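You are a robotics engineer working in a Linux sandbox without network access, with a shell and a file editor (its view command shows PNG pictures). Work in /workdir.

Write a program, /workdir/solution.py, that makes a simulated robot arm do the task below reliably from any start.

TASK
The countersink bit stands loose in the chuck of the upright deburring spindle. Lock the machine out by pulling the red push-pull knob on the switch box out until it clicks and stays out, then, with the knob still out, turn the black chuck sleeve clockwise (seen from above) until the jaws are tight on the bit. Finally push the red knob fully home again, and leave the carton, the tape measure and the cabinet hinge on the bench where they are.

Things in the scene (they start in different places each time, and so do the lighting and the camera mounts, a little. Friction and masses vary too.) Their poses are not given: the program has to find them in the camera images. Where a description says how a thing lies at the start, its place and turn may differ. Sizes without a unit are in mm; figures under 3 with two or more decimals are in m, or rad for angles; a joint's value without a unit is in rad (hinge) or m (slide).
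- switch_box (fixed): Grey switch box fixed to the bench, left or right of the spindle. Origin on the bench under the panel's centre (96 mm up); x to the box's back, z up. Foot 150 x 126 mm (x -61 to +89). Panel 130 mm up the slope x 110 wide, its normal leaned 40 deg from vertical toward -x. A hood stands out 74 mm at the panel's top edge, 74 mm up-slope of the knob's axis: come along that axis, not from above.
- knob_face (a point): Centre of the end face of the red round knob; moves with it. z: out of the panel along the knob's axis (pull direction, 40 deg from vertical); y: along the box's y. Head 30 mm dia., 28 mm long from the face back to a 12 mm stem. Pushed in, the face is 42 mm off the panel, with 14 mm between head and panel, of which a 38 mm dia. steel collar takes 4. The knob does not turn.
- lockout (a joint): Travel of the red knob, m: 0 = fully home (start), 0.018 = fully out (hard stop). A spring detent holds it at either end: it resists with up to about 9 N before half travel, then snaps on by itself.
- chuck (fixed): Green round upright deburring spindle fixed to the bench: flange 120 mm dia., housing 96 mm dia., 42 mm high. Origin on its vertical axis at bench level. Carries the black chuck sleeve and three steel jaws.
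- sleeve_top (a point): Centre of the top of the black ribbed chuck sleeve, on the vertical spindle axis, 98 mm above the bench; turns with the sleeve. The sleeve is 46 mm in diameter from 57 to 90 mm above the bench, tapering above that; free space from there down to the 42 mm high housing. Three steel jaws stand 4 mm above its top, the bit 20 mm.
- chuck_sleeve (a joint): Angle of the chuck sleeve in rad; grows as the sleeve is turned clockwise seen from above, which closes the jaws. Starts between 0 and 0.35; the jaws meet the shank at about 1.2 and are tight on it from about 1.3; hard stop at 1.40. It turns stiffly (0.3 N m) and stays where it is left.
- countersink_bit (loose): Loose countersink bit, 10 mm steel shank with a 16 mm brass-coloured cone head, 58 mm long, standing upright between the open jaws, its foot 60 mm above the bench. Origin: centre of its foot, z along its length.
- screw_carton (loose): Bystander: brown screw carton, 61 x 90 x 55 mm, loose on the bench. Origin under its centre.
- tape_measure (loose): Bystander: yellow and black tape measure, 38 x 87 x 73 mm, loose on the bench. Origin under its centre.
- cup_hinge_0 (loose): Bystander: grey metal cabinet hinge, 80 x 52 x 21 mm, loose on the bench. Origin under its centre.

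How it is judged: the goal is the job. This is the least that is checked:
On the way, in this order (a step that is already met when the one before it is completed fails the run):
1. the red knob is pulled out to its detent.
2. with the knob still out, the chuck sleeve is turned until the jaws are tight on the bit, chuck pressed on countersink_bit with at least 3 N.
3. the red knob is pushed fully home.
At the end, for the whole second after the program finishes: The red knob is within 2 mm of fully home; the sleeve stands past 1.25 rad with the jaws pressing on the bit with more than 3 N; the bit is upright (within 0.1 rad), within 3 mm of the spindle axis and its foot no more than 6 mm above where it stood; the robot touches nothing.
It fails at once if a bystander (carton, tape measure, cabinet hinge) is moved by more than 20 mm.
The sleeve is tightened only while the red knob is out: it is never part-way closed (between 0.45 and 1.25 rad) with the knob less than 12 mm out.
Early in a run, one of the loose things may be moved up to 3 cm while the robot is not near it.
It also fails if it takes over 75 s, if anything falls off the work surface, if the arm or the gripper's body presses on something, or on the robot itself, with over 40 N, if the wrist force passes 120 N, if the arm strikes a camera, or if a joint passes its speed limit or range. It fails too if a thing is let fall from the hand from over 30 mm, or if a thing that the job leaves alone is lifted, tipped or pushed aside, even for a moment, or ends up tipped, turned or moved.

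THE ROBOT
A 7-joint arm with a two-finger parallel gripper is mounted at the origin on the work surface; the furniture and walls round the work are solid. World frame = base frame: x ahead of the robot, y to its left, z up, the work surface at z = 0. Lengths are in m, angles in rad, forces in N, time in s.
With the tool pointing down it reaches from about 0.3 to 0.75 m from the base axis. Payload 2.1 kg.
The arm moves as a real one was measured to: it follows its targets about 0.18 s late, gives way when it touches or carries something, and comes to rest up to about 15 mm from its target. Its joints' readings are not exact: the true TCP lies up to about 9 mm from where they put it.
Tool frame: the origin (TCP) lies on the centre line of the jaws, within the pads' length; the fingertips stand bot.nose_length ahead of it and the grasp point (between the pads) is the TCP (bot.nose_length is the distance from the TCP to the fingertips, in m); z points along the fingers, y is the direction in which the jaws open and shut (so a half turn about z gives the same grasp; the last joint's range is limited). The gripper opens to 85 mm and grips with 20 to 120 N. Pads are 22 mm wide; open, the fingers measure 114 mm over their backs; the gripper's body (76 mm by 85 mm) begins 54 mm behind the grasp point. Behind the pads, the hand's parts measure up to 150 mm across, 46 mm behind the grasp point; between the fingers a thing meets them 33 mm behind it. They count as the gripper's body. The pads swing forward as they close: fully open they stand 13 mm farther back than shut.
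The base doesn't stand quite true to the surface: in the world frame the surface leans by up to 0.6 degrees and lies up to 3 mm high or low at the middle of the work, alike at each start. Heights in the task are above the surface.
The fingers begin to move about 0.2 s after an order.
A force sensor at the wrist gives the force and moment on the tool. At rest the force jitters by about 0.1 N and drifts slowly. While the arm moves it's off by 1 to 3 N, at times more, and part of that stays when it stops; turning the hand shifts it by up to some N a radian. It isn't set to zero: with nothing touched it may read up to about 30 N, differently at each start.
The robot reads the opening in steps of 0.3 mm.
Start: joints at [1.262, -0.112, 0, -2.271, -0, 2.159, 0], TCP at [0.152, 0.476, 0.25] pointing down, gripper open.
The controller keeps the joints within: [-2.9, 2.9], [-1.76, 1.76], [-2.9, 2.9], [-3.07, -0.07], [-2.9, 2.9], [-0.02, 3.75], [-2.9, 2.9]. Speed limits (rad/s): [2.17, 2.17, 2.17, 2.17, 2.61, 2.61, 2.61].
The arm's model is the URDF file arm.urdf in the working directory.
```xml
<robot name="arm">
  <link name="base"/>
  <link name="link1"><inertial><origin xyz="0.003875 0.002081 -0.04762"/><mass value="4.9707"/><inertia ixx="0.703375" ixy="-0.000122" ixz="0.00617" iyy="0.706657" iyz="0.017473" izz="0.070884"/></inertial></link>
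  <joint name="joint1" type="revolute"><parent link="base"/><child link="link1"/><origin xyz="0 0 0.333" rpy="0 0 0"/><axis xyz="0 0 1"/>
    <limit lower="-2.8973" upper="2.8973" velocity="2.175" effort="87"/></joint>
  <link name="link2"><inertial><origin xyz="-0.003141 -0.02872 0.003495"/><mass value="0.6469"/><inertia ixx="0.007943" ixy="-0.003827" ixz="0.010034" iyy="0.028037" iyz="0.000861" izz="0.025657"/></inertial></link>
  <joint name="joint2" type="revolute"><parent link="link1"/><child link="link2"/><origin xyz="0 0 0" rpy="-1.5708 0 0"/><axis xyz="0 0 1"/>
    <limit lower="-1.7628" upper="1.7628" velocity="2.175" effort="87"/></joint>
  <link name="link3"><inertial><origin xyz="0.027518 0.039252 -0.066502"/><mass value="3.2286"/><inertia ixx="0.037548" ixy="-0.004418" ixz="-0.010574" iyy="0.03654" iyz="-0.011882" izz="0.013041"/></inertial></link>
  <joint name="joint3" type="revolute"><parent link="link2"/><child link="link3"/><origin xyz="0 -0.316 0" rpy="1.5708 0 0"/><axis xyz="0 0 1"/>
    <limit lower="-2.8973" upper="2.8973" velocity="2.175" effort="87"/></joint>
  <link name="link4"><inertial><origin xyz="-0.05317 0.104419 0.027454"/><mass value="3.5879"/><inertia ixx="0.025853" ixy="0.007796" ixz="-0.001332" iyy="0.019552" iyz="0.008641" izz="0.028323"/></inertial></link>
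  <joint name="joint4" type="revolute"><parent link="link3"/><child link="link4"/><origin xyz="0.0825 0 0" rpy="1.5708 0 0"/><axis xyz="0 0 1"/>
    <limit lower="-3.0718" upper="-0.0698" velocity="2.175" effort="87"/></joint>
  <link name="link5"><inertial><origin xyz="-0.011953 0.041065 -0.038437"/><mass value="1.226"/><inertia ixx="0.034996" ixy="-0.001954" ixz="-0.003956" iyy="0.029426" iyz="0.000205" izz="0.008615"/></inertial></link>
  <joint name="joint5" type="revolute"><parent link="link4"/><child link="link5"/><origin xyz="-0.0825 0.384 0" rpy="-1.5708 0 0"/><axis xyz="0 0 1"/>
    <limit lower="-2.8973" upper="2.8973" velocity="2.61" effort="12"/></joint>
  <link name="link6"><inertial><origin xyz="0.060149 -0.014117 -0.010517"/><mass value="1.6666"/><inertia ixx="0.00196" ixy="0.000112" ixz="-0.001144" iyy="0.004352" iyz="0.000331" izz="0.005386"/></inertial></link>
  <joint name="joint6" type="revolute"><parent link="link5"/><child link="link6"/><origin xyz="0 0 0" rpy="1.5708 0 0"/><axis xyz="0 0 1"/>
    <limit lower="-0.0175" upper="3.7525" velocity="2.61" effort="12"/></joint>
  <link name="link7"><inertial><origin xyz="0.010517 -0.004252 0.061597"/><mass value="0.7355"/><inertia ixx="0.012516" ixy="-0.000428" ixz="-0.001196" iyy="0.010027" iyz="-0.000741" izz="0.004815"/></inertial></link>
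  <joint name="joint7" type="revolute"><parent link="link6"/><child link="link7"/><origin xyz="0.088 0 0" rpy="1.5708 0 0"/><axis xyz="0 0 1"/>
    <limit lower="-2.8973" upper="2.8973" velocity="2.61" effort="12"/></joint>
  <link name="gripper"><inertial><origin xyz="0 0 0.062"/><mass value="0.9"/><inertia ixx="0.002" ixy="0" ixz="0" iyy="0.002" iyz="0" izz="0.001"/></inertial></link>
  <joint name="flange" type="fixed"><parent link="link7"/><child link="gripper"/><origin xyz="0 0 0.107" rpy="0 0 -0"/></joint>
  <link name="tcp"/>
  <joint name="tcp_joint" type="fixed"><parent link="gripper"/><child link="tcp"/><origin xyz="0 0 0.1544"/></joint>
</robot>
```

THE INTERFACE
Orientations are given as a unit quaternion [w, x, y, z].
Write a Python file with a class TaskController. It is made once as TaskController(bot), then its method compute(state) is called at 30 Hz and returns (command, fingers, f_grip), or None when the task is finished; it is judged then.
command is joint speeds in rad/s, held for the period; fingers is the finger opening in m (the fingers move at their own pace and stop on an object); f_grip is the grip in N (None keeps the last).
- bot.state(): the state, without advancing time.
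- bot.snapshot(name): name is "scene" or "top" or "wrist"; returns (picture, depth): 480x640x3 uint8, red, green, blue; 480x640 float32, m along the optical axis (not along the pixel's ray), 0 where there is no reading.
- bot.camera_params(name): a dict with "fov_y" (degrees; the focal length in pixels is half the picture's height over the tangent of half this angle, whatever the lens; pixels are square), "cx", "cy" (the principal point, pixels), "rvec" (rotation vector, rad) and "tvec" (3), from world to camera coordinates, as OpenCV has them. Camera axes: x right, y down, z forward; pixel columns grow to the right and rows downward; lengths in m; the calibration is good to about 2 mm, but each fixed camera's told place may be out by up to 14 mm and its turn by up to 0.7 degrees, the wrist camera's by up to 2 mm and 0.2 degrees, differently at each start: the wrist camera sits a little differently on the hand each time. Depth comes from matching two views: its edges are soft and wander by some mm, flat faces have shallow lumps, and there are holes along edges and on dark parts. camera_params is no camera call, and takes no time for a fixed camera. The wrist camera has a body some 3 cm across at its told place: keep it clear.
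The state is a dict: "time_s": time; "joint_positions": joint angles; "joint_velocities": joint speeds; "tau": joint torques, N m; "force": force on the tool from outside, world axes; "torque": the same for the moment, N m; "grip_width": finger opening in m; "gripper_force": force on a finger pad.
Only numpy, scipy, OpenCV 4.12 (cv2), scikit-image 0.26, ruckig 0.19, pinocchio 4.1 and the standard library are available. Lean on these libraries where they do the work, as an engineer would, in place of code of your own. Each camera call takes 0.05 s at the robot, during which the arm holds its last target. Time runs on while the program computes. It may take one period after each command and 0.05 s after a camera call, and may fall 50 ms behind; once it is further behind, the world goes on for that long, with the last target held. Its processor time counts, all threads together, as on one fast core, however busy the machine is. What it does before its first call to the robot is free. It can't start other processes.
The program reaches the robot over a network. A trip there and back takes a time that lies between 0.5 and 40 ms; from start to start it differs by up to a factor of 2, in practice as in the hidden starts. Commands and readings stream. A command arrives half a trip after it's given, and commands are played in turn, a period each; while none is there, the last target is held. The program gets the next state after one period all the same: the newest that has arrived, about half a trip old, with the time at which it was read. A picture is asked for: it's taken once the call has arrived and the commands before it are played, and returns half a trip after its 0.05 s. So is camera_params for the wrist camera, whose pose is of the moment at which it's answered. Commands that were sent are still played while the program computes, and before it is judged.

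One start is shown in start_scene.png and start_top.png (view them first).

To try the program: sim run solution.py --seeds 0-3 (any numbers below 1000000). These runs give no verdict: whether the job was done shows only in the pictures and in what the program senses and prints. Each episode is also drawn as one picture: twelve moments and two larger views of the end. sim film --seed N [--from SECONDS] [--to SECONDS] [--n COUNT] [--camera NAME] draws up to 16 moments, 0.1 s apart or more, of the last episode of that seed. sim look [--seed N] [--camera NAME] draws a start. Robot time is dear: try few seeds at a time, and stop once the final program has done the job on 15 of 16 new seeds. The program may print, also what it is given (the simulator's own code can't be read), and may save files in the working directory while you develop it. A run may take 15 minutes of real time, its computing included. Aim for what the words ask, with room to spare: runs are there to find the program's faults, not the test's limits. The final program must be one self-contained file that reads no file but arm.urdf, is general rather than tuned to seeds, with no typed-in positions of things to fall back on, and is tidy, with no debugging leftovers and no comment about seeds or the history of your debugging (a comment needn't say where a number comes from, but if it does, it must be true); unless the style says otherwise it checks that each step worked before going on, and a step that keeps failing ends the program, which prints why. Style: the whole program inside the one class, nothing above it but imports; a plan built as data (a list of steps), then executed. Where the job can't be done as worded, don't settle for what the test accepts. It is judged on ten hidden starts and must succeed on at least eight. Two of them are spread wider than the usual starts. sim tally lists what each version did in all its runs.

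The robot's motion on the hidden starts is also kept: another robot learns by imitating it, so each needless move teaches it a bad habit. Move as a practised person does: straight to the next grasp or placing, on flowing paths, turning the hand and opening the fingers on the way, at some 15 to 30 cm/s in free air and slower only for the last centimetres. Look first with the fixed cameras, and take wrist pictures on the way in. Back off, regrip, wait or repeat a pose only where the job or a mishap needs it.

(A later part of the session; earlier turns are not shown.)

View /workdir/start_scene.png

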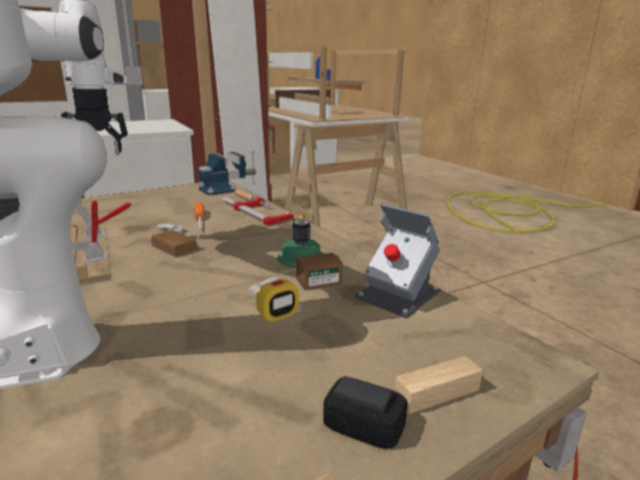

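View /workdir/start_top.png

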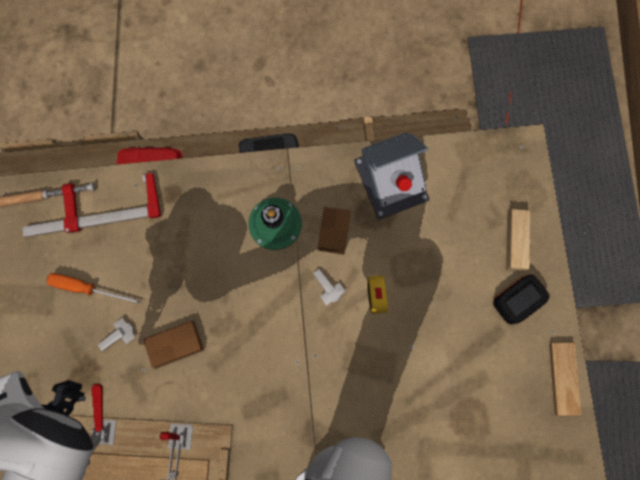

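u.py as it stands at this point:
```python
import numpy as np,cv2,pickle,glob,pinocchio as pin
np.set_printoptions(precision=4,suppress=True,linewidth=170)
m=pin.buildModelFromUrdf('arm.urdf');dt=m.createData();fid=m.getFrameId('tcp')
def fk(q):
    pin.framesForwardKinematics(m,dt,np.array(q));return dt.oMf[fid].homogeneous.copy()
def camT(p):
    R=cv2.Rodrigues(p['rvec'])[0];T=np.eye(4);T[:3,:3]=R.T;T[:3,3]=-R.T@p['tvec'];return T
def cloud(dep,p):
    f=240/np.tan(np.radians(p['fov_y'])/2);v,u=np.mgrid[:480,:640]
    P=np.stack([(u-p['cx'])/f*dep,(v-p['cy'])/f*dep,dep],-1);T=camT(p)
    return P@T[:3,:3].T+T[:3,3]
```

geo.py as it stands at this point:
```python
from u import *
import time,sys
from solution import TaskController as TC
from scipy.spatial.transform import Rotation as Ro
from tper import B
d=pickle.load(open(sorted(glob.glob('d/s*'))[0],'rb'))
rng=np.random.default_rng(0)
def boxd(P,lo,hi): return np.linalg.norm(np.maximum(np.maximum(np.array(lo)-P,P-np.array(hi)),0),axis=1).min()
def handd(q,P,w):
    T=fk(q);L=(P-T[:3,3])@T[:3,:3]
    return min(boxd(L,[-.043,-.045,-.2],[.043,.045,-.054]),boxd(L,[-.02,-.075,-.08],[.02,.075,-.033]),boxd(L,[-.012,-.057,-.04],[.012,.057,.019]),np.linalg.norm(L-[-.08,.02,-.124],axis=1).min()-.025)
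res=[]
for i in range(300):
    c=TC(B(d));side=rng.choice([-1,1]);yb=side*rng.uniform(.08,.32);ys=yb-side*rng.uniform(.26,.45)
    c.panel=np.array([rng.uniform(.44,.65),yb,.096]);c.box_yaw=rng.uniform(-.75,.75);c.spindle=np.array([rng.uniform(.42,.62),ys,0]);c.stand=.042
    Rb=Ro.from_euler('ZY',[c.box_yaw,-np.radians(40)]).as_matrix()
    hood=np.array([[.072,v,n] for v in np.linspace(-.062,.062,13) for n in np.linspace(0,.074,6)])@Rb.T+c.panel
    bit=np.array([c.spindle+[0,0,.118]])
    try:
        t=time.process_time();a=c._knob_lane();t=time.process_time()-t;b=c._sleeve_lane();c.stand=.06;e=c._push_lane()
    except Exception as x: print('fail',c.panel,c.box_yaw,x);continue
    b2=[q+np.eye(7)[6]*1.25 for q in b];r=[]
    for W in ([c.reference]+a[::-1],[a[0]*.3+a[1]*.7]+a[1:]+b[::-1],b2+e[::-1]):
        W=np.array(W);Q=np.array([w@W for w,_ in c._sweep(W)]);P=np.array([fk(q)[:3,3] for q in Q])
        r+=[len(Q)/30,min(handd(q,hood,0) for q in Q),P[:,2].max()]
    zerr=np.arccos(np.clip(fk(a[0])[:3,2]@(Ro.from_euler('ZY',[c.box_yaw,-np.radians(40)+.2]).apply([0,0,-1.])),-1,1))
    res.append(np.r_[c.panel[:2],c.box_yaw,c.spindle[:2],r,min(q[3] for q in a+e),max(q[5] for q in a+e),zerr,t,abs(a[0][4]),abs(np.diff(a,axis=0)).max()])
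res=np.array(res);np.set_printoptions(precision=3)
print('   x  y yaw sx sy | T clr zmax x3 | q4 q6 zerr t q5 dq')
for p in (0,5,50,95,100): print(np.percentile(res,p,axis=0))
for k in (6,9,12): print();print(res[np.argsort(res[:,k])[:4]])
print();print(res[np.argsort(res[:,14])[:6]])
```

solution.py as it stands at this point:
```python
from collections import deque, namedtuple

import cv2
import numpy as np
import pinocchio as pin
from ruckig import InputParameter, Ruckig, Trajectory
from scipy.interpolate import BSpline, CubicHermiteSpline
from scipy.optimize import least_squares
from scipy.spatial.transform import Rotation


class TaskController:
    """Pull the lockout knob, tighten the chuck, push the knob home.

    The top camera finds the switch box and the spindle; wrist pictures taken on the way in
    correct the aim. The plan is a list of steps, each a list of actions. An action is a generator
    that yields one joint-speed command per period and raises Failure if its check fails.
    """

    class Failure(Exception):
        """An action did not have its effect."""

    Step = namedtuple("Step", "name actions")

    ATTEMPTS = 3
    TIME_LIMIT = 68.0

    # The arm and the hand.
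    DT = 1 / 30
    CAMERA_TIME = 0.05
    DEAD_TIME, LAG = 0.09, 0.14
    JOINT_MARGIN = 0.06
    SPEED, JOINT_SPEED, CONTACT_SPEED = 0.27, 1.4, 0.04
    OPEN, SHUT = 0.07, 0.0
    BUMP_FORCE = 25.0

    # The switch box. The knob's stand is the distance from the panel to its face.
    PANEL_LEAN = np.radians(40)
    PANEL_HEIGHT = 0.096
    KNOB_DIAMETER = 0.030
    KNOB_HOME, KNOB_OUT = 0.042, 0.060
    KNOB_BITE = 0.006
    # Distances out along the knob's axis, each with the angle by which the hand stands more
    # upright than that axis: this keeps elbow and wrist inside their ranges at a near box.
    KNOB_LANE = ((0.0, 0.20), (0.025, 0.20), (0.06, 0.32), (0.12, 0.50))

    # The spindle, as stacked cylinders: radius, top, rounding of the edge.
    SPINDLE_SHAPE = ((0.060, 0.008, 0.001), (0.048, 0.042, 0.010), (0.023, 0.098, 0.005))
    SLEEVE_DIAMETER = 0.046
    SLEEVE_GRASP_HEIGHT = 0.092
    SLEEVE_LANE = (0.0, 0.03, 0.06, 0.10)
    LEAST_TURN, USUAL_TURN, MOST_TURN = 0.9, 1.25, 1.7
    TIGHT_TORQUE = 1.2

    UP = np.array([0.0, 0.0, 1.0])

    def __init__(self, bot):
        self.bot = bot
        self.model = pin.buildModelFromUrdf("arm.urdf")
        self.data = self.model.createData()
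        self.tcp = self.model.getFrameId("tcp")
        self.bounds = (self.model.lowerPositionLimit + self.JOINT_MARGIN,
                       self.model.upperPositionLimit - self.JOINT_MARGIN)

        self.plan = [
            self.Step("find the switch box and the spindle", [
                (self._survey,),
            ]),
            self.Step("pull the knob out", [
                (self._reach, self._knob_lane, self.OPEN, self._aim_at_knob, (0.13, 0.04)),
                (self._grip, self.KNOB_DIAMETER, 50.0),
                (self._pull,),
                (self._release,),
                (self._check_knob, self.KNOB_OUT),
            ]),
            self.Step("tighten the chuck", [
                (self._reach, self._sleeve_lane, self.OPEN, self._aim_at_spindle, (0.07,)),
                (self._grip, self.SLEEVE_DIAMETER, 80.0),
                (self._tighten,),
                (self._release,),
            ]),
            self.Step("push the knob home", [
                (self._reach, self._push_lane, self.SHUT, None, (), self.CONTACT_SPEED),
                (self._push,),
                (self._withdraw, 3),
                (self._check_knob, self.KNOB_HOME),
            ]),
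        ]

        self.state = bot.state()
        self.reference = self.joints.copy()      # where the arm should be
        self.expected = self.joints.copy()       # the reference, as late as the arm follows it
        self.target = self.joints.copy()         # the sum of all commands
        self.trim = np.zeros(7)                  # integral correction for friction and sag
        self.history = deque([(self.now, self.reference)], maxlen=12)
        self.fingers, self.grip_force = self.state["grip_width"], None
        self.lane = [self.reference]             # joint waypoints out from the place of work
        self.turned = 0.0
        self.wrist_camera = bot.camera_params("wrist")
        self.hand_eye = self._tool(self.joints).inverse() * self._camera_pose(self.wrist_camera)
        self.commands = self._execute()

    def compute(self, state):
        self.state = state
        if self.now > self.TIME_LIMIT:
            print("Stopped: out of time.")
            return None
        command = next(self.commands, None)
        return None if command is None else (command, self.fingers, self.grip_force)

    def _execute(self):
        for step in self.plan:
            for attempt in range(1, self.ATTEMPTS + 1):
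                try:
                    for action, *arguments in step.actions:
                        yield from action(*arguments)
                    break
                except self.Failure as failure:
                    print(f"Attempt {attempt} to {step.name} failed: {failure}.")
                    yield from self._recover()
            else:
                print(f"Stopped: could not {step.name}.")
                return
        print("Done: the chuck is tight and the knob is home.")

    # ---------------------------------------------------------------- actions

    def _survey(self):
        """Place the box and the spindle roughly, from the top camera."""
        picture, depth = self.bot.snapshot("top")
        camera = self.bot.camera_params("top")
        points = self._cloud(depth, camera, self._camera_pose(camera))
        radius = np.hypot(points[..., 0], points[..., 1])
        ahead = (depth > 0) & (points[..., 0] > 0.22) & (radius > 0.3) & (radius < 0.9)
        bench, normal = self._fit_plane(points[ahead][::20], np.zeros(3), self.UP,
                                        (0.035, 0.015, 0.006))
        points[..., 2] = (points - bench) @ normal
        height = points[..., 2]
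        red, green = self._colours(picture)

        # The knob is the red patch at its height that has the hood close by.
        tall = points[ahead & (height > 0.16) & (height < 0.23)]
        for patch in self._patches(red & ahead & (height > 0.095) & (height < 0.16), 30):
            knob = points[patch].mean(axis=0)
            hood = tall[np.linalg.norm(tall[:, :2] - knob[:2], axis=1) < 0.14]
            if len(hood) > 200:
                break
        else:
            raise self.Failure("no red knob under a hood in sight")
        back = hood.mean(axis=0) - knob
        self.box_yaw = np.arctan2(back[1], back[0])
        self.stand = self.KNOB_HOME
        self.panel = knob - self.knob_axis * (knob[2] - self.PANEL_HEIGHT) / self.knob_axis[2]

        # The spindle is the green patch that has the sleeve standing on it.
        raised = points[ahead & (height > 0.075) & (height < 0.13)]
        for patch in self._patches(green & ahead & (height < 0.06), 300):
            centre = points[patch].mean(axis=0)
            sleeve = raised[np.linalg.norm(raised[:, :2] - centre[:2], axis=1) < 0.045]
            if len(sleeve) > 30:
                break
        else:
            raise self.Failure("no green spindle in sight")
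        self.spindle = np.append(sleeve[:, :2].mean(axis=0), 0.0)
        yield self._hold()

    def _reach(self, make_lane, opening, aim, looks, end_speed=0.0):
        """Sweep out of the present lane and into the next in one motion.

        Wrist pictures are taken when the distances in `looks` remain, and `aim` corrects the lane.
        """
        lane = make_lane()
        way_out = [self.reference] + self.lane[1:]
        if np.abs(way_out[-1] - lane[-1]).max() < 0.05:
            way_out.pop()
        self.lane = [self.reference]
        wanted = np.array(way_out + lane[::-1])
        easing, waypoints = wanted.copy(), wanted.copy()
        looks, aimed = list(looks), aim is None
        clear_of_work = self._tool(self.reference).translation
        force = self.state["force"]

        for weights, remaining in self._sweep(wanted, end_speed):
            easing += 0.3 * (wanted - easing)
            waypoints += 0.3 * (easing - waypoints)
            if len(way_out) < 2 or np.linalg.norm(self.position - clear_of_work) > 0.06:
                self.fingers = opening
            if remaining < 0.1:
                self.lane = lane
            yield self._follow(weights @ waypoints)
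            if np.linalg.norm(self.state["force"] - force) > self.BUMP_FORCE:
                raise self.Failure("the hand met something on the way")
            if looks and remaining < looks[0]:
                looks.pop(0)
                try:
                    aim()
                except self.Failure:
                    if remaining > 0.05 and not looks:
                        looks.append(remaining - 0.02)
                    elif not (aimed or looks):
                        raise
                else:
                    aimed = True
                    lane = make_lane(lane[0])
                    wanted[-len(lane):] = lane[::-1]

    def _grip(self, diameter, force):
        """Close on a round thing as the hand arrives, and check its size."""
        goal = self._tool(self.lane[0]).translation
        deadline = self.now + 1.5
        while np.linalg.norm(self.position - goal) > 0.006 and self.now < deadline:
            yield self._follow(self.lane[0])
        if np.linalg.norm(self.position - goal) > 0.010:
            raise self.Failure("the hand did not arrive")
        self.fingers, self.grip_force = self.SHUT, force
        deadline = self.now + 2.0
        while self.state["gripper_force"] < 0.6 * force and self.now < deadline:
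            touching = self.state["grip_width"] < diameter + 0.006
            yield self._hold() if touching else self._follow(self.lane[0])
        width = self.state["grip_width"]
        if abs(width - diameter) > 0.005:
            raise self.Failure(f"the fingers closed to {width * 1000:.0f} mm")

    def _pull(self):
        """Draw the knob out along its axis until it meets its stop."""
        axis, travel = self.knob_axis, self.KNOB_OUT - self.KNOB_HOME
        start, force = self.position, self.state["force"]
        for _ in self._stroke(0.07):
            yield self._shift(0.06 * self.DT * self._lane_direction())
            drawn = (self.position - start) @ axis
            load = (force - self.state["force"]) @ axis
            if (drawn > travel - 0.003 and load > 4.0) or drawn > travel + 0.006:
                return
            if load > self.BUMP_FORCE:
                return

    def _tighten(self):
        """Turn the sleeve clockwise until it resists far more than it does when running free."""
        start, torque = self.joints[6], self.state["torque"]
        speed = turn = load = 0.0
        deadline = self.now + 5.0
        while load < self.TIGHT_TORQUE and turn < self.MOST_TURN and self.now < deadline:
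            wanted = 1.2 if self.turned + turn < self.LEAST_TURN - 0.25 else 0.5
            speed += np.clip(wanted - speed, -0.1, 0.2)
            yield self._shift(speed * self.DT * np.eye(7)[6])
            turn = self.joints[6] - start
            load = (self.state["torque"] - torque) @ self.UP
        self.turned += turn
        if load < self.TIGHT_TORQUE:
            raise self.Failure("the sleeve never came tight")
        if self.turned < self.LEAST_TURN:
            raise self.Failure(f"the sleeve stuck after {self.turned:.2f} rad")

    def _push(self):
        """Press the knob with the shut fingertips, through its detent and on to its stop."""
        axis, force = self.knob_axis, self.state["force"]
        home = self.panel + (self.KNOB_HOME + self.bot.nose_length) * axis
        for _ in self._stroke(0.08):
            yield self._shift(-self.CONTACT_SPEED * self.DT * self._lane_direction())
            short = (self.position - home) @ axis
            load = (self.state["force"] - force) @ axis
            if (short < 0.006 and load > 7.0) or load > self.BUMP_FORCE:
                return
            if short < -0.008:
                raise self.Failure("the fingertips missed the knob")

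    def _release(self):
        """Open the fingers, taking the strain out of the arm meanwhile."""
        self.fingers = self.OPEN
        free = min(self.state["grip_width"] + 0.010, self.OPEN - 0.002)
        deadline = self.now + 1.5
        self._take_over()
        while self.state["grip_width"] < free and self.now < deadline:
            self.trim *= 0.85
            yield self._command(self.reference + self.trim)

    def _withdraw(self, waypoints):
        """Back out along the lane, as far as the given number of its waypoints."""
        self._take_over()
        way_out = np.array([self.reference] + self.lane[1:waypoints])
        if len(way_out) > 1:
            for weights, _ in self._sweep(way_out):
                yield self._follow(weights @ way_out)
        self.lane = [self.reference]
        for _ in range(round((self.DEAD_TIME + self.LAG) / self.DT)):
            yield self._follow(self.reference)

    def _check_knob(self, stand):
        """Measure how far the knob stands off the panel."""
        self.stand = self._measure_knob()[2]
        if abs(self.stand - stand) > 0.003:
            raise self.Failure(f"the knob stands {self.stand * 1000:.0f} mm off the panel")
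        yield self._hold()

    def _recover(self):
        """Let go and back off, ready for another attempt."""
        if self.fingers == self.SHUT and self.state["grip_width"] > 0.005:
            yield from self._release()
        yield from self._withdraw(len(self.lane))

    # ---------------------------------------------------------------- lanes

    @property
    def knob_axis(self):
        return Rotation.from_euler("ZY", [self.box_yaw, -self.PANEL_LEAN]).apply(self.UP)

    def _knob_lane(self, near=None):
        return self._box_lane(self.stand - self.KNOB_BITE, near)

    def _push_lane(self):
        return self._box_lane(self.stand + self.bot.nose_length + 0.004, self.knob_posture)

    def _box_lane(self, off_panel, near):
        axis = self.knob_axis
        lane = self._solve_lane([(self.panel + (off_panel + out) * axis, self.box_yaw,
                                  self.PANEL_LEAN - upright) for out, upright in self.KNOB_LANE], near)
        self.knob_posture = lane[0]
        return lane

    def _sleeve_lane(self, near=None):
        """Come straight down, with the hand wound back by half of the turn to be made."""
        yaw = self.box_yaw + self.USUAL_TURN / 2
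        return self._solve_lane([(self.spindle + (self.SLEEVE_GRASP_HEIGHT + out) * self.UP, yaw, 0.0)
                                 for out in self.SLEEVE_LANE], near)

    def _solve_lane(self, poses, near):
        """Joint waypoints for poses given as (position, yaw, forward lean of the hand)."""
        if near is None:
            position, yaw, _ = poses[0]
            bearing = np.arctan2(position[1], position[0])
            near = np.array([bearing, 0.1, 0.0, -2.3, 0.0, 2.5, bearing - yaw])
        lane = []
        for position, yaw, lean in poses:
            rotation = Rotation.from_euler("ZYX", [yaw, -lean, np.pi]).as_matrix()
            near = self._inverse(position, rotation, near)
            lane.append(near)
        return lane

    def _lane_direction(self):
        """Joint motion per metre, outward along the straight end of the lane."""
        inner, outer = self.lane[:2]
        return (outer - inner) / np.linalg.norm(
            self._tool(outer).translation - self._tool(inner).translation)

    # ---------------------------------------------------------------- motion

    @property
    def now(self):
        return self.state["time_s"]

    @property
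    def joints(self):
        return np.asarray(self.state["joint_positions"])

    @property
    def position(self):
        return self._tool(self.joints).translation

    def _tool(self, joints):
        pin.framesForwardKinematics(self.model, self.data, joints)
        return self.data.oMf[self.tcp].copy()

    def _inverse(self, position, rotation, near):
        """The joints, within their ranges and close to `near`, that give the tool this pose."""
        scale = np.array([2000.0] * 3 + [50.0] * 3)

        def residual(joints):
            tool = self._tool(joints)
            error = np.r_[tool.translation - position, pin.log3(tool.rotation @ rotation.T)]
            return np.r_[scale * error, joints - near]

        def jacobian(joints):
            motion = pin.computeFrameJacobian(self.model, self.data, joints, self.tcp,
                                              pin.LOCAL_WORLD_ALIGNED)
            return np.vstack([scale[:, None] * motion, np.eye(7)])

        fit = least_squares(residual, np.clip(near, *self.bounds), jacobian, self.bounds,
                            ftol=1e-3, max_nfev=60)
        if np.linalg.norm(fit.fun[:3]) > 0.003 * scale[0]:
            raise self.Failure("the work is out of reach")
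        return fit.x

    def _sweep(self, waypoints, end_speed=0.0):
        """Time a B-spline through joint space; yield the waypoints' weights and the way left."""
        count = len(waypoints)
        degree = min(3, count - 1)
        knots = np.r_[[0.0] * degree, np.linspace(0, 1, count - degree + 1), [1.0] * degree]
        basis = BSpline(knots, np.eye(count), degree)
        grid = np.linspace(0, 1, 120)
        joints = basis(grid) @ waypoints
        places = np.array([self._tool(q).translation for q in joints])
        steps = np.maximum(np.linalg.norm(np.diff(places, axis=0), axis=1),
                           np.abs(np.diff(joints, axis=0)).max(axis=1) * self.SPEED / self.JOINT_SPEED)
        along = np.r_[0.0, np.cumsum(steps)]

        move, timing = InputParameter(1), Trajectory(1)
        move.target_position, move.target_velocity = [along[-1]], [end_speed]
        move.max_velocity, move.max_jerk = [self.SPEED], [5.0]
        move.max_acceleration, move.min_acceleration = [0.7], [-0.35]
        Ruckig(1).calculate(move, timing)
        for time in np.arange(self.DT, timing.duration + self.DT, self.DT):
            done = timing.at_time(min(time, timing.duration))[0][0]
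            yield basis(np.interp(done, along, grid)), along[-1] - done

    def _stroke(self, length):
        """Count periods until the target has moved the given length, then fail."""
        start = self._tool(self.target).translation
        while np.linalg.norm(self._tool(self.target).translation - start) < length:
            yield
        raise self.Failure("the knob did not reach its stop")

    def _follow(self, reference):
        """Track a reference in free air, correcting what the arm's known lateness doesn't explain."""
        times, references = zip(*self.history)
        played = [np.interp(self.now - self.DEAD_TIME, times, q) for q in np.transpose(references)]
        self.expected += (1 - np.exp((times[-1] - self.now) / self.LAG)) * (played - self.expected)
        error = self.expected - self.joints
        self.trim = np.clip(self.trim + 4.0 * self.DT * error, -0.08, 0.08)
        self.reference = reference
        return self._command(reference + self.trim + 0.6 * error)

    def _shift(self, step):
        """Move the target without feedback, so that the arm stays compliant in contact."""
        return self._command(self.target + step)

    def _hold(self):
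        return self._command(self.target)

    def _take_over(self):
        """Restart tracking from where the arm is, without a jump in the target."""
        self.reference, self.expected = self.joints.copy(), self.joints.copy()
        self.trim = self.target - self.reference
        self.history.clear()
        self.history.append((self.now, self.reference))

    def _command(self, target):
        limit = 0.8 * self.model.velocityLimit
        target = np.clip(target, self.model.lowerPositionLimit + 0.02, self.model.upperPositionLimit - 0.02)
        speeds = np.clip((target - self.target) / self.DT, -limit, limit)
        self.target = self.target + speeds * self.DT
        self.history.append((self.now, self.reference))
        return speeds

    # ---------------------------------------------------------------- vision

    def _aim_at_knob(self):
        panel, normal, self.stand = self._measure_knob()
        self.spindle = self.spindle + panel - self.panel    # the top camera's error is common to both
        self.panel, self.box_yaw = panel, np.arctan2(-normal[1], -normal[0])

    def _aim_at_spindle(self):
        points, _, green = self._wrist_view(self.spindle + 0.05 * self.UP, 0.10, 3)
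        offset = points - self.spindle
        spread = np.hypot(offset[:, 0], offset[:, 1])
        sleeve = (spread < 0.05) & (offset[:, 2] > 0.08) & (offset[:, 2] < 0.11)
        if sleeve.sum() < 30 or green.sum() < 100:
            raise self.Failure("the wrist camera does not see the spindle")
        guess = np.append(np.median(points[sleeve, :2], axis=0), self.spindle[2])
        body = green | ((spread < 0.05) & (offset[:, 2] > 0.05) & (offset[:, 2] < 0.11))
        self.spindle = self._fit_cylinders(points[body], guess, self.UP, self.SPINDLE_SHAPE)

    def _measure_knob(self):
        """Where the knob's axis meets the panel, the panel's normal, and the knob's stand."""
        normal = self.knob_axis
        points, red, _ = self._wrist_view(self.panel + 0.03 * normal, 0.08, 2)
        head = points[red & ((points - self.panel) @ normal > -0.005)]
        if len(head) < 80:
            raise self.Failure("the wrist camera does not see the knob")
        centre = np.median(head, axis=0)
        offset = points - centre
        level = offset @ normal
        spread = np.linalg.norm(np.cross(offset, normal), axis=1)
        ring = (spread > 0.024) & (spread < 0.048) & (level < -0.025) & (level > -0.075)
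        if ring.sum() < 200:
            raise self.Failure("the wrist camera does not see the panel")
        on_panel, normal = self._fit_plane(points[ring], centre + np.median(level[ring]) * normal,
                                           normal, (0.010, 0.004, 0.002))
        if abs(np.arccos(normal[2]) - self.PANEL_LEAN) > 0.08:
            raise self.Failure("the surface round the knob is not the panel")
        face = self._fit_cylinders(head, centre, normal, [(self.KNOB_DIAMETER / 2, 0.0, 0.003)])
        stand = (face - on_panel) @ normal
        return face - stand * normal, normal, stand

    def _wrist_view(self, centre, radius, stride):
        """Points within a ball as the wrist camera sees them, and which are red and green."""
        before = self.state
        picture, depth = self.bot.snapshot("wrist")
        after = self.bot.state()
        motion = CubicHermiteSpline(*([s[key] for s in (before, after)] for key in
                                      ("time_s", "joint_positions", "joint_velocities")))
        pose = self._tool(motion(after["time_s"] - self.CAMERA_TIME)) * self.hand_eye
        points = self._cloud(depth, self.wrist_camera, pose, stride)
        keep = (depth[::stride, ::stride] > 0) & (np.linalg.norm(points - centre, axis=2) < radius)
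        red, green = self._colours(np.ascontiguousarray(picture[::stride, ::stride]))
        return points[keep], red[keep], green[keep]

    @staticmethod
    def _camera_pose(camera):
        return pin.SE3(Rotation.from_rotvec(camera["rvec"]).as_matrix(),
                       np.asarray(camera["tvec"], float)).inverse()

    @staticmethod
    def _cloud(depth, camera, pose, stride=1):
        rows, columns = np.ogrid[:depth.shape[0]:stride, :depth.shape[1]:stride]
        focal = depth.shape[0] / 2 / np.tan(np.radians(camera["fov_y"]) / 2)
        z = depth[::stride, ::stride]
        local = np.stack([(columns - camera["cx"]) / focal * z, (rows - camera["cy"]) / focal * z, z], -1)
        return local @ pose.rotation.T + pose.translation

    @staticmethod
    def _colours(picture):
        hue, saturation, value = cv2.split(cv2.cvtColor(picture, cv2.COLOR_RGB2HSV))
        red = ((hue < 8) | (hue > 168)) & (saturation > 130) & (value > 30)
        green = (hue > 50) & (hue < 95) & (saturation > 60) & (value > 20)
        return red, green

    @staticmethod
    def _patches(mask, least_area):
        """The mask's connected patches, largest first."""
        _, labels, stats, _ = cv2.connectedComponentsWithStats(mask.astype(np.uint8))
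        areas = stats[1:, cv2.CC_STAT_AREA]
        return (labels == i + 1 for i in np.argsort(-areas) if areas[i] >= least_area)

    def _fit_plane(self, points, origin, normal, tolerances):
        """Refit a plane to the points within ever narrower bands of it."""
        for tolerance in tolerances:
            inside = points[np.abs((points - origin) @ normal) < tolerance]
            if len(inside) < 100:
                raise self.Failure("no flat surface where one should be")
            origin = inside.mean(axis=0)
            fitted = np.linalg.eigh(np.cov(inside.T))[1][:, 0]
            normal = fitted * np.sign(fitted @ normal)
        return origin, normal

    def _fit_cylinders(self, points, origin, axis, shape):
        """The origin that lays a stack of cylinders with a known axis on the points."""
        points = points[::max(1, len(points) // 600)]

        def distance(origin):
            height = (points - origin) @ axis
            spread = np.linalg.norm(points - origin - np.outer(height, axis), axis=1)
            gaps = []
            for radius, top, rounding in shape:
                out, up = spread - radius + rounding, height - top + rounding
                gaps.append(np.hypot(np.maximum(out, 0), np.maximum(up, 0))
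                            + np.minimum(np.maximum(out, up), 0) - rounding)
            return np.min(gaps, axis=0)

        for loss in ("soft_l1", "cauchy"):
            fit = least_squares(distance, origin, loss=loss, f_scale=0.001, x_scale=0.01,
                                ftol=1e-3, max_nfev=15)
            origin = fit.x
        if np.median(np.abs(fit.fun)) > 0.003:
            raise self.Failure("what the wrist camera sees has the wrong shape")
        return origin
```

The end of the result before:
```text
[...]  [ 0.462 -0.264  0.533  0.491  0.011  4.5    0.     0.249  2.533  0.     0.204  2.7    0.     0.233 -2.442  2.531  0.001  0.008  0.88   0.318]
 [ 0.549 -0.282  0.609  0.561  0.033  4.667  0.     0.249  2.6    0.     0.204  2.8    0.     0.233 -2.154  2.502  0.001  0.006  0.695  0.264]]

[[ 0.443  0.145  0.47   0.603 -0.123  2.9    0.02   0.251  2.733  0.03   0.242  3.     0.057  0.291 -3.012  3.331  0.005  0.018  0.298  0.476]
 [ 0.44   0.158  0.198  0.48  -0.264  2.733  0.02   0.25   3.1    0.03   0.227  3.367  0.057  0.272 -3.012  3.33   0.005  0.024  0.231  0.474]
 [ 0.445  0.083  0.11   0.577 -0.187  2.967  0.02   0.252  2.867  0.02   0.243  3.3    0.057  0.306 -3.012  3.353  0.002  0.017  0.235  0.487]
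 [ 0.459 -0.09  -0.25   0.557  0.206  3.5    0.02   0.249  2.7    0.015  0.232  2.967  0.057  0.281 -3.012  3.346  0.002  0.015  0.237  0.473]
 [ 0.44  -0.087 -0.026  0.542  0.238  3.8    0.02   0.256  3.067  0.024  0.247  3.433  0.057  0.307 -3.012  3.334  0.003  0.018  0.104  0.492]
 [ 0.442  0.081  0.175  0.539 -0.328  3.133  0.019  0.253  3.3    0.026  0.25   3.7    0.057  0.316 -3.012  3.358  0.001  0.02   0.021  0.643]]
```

```bash
cd /workdir; python3 - <<'E'
s=open('solution.py').read()
s=s.replace('''        way_out = [self.reference] + self.lane[1:]
        if np.abs(way_out[-1] - lane[-1]).max() < 0.05:
            way_out.pop()
        self.lane = [self.reference]
        wanted = np.array(way_out + lane[::-1])
''','''        way_out = [self.reference] + self.lane[1:]
        wanted = self._route(way_out, lane[::-1])
        self.lane = [self.reference]
''')
s=s.replace('''    def _lane_direction(self):''','''    def _route(self, way_out, way_in):
        """Join two lanes, arching the crossing between them no higher than the hood demands."""
        ends = np.array([way_out[-1], way_in[0]])
        places = np.array([self._tool(q).translation for q in ends])
        span = np.linalg.norm(places[1] - places[0])
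        if span < 0.05:
            return np.array(way_out + way_in[1:] if len(way_out) > 1 else way_out + way_in)
        at_box = np.argmin(np.linalg.norm(places - self.panel, axis=1))
        beside_box = ends[at_box] + min(0.5, 0.12 / span) * (ends[1 - at_box] - ends[at_box])
        via = self._tool(beside_box)
        for lift in np.arange(0.0, 0.17, 0.02):
            arch = self._inverse(via.translation + lift * self.UP, via.rotation, beside_box)
            waypoints = np.array(way_out + [arch] + way_in)
            if self._hood_clearance(waypoints) > self.HOOD_CLEARANCE:
                return waypoints
        raise self.Failure("no way past the hood")

    def _hood_clearance(self, waypoints):
        """Least gap between hand and hood on the part of a path that is off the knob's axis."""
        frame = self.panel_frame
        hood = frame.apply(self.HOOD_POINTS) + self.panel
        tools = np.array([self._tool(q).homogeneous for q in
                          self._spline(len(waypoints))(np.linspace(0, 1, 50)) @ waypoints])
        off_axis = np.linalg.norm(frame.inv().apply(tools[:, :3, 3] - self.panel)[:, :2], axis=1)
        tools = tools[off_axis > 0.025]
        local = (hood - tools[:, None, :3, 3]) @ tools[:, :3, :3]
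        return min(np.linalg.norm(local - np.clip(local, low, high), axis=2).min()
                   for low, high in self.HAND_BOXES)

    def _lane_direction(self):''')
s=s.replace('''way_out + way_in[1:] if len(way_out) > 1 else way_out + way_in''','''way_out[:1] + way_in''')
s=s.replace('''    @property
    def knob_axis(self):
        return Rotation.from_euler("ZY", [self.box_yaw, -self.PANEL_LEAN]).apply(self.UP)
''','''    @property
    def panel_frame(self):
        """x up the slope, y across the panel, z out along the knob's axis."""
        return Rotation.from_euler("ZY", [self.box_yaw, -self.PANEL_LEAN])

    @property
    def knob_axis(self):
        return self.panel_frame.apply(self.UP)
''')
s=s.replace('''        count = len(waypoints)
        degree = min(3, count - 1)
        knots = np.r_[[0.0] * degree, np.linspace(0, 1, count - degree + 1), [1.0] * degree]
        basis = BSpline(knots, np.eye(count), degree)
''','''        basis = self._spline(len(waypoints))
''')
s=s.replace('''    def _sweep(self''','''    @staticmethod
    def _spline(count):
        """The weights of `count` waypoints along a clamped B-spline, as a function on [0, 1]."""
        degree = min(3, count - 1)
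        knots = np.r_[[0.0] * degree, np.linspace(0, 1, count - degree + 1), [1.0] * degree]
        return BSpline(knots, np.eye(count), degree)

    def _sweep(self''')
s=s.replace('''    BUMP_FORCE = 25.0
''','''    BUMP_FORCE = 25.0
    HAND_BOXES = (((-0.015, -0.057, -0.040), (0.015, 0.057, 0.020)),     # fingers, in the tool frame
                  ((-0.100, -0.075, -0.300), (0.045, 0.075, -0.033)))    # body and wrist camera
''')
s=s.replace('''    KNOB_BITE = 0.006
''','''    KNOB_BITE = 0.006
    HOOD_POINTS = np.mgrid[0.074:0.074:1j, -0.062:0.062:9j, 0.0:0.074:4j].reshape(3, -1).T
    HOOD_CLEARANCE = 0.04
''')
open('solution.py','w').write(s)
g=open('geo.py').read()
g=g.replace("for W in ([c.reference]+a[::-1],[a[0]*.3+a[1]*.7]+a[1:]+b[::-1],b2+e[::-1]):\n        W=np.array(W);","for W in (([c.reference],a[::-1]),([a[0]*.3+a[1]*.7]+a[1:],b[::-1]),(b2,e[::-1])):\n        t0=time.process_time();W=c._route(*W);t=max(t,time.process_time()-t0);")
open('geo.py','w').write(g)
E
OMP_NUM_THREADS=1 python3 geo.py
cat > devtail.py <<'E'

import pickle
_Base = TaskController
class TaskController(_Base):
    def __init__(s, bot):
        s.log=[]; s.pics=[]; s.tag=''
        super().__init__(bot)
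        def wrap(a):
            def g(*args):
                s.tag=a.__name__; t=s.now
                yield from a(*args)
                print('%5.2f-%5.2f %s w=%.1f stand=%.1f turned=%.2f'%(t,s.now,a.__name__,s.state['grip_width']*1e3,s.stand*1e3,s.turned),'err',((s.position-s._tool(s.lane[0]).translation)*1e3).round(1))
            return g
        s.plan=[s.Step(p.name,[(wrap(a[0]),)+a[1:] for a in p.actions]) for p in s.plan]
    def _aim_at_knob(s):
        o=s.panel; super()._aim_at_knob(); print('      knob',s.panel.round(4),round(s.box_yaw,3),round(s.stand,4),((s.panel-o)*1e3).round(1))
    def _aim_at_spindle(s):
        o=s.spindle; super()._aim_at_spindle(); print('      spindle',s.spindle.round(4),((s.spindle-o)*1e3).round(1))
    def compute(s,state):
        r=super().compute(state)
        if r is None:
            pickle.dump((s.log,s.panel,s.box_yaw,s.spindle),open('d/r%d_%d.pkl'%(round(s.panel[0]*100),round(s.panel[1]*100)),'wb'))
        else: s.log.append((s.tag,state,s.target.copy(),s.reference.copy(),s.lane[0].copy(),r))
        return r
E
cat > show.py <<'E'
from u import *
import sys
log,panel,yaw,sp=pickle.load(open(sys.argv[1],'rb'));n=int(sys.argv[2]);only=sys.argv[3:] 
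f0=log[0][1]['force'];t0=log[0][1]['torque'];pp=None
for i,(tag,s,qt,qr,g,r) in enumerate(log):
    T=fk(s['joint_positions']);G=fk(g);J=pin.computeFrameJacobian(m,dt,s['joint_positions'],fid,pin.LOCAL_WORLD_ALIGNED)
    if i%n==0 and (not only or tag in only):
        print('%5.2f %-9s'%(s['time_s'],tag),'v%3.0f'%(np.linalg.norm(J[:3]@s['joint_velocities'])*1e3),'e',((T-G)[:3,3]@G[:3,:3]*1e3).round(1),'F',((s['force']-f0)@T[:3,:3]).round(1),'Mz %.2f q7 %.3f w %.1f gf %.0f cmd %.2f'%((s['torque']-t0)[2],s['joint_positions'][6],s['grip_width']*1e3,s['gripper_force'],abs(r[0]).max()))
E
cat solution.py devtail.py > dev.py
```

```text
   x  y yaw sx sy | T clr zmax x3 | q4 q6 zerr t q5 dq
[ 0.44  -0.319 -0.74   0.42  -0.354  2.167  0.019  0.249  2.267  0.028  0.207  2.2    0.04   0.238 -3.012  2.37   0.     0.005  0.     0.194]
[ 0.445 -0.298 -0.689  0.435 -0.259  2.467  0.02   0.249  2.4    0.03   0.209  2.465  0.043  0.241 -2.941  2.481  0.001  0.006  0.026  0.249]
[ 0.544  0.088  0.094  0.523 -0.018  3.2    0.02   0.249  2.9    0.03   0.249  2.883  0.056  0.261 -2.549  3.     0.002  0.01   0.703  0.369]
[ 0.641  0.297  0.653  0.61   0.279  4.8    0.02   0.285  3.367  0.031  0.278  3.367  0.057  0.284 -2.109  3.296  0.007  0.015  1.315  0.584]
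[ 0.649  0.314  0.747  0.619  0.357  5.067  0.021  0.295  3.5    0.031  0.29   3.767  0.057  0.319 -1.805  3.358  0.012  0.019  1.562  0.879]

[[ 0.468  0.31   0.499  0.557  0.044  2.633  0.019  0.249  2.567  0.028  0.229  2.567  0.056  0.251 -2.749  3.256  0.004  0.016  0.049  0.653]
 [ 0.442  0.081  0.175  0.539 -0.328  3.233  0.019  0.254  3.433  0.028  0.267  3.767  0.057  0.319 -3.012  3.358  0.001  0.018  0.021  0.643]
 [ 0.489  0.178  0.226  0.473 -0.141  2.9    0.02   0.249  2.733  0.03   0.219  2.667  0.057  0.252 -2.842  3.18   0.01   0.015  1.301  0.586]
 [ 0.475 -0.197 -0.532  0.467  0.222  4.133  0.02   0.249  3.067  0.03   0.223  2.967  0.057  0.255 -2.856  3.167  0.01   0.013  1.354  0.59 ]]

[[ 0.442  0.081  0.175  0.539 -0.328  3.233  0.019  0.254  3.433  0.028  0.267  3.767  0.057  0.319 -3.012  3.358  0.001  0.018  0.021  0.643]
 [ 0.447 -0.295 -0.479  0.575  0.008  4.8    0.02   0.26   2.833  0.028  0.25   2.833  0.056  0.27  -2.784  3.28   0.007  0.018  0.186  0.879]
 [ 0.468  0.31   0.499  0.557  0.044  2.633  0.019  0.249  2.567  0.028  0.229  2.567  0.056  0.251 -2.749  3.256  0.004  0.016  0.049  0.653]
 [ 0.44  -0.087 -0.026  0.542  0.238  3.9    0.02   0.267  3.2    0.029  0.264  3.5    0.057  0.309 -3.012  3.334  0.003  0.015  0.104  0.492]]

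[[ 0.608  0.299 -0.566  0.445 -0.14   2.6    0.02   0.249  3.267  0.031  0.263  3.333  0.04   0.264 -1.985  2.514  0.001  0.008  0.578  0.229]
 [ 0.536  0.113 -0.284  0.421 -0.162  3.     0.02   0.249  2.667  0.03   0.21   2.6    0.041  0.242 -2.67   2.916  0.003  0.006  1.154  0.46 ]
 [ 0.475  0.099 -0.18   0.423 -0.234  3.033  0.02   0.249  2.967  0.03   0.256  2.867  0.042  0.26  -2.89   2.997  0.005  0.011  1.372  0.531]
 [ 0.644  0.22  -0.306  0.565 -0.079  2.867  0.02   0.249  2.567  0.031  0.245  2.667  0.042  0.259 -2.21   2.807  0.001  0.008  0.62   0.256]]

[[ 0.443  0.145  0.47   0.603 -0.123  3.     0.02   0.26   2.8    0.03   0.245  3.1    0.057  0.294 -3.012  3.331  0.005  0.016  0.298  0.476]
 [ 0.44   0.158  0.198  0.48  -0.264  2.767  0.02   0.251  3.267  0.03   0.258  3.467  0.057  0.275 -3.012  3.33   0.005  0.019  0.231  0.474]
 [ 0.445  0.083  0.11   0.577 -0.187  3.033  0.02   0.253  3.067  0.03   0.273  3.367  0.057  0.308 -3.012  3.353  0.002  0.015  0.235  0.487]
 [ 0.459 -0.09  -0.25   0.557  0.206  3.567  0.02   0.249  2.867  0.031  0.262  3.067  0.057  0.285 -3.012  3.346  0.002  0.013  0.237  0.473]
 [ 0.44  -0.087 -0.026  0.542  0.238  3.9    0.02   0.267  3.2    0.029  0.264  3.5    0.057  0.309 -3.012  3.334  0.003  0.015  0.104  0.492]
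 [ 0.442  0.081  0.175  0.539 -0.328  3.233  0.019  0.254  3.433  0.028  0.267  3.767  0.057  0.319 -3.012  3.358  0.001  0.018  0.021  0.643]]
```

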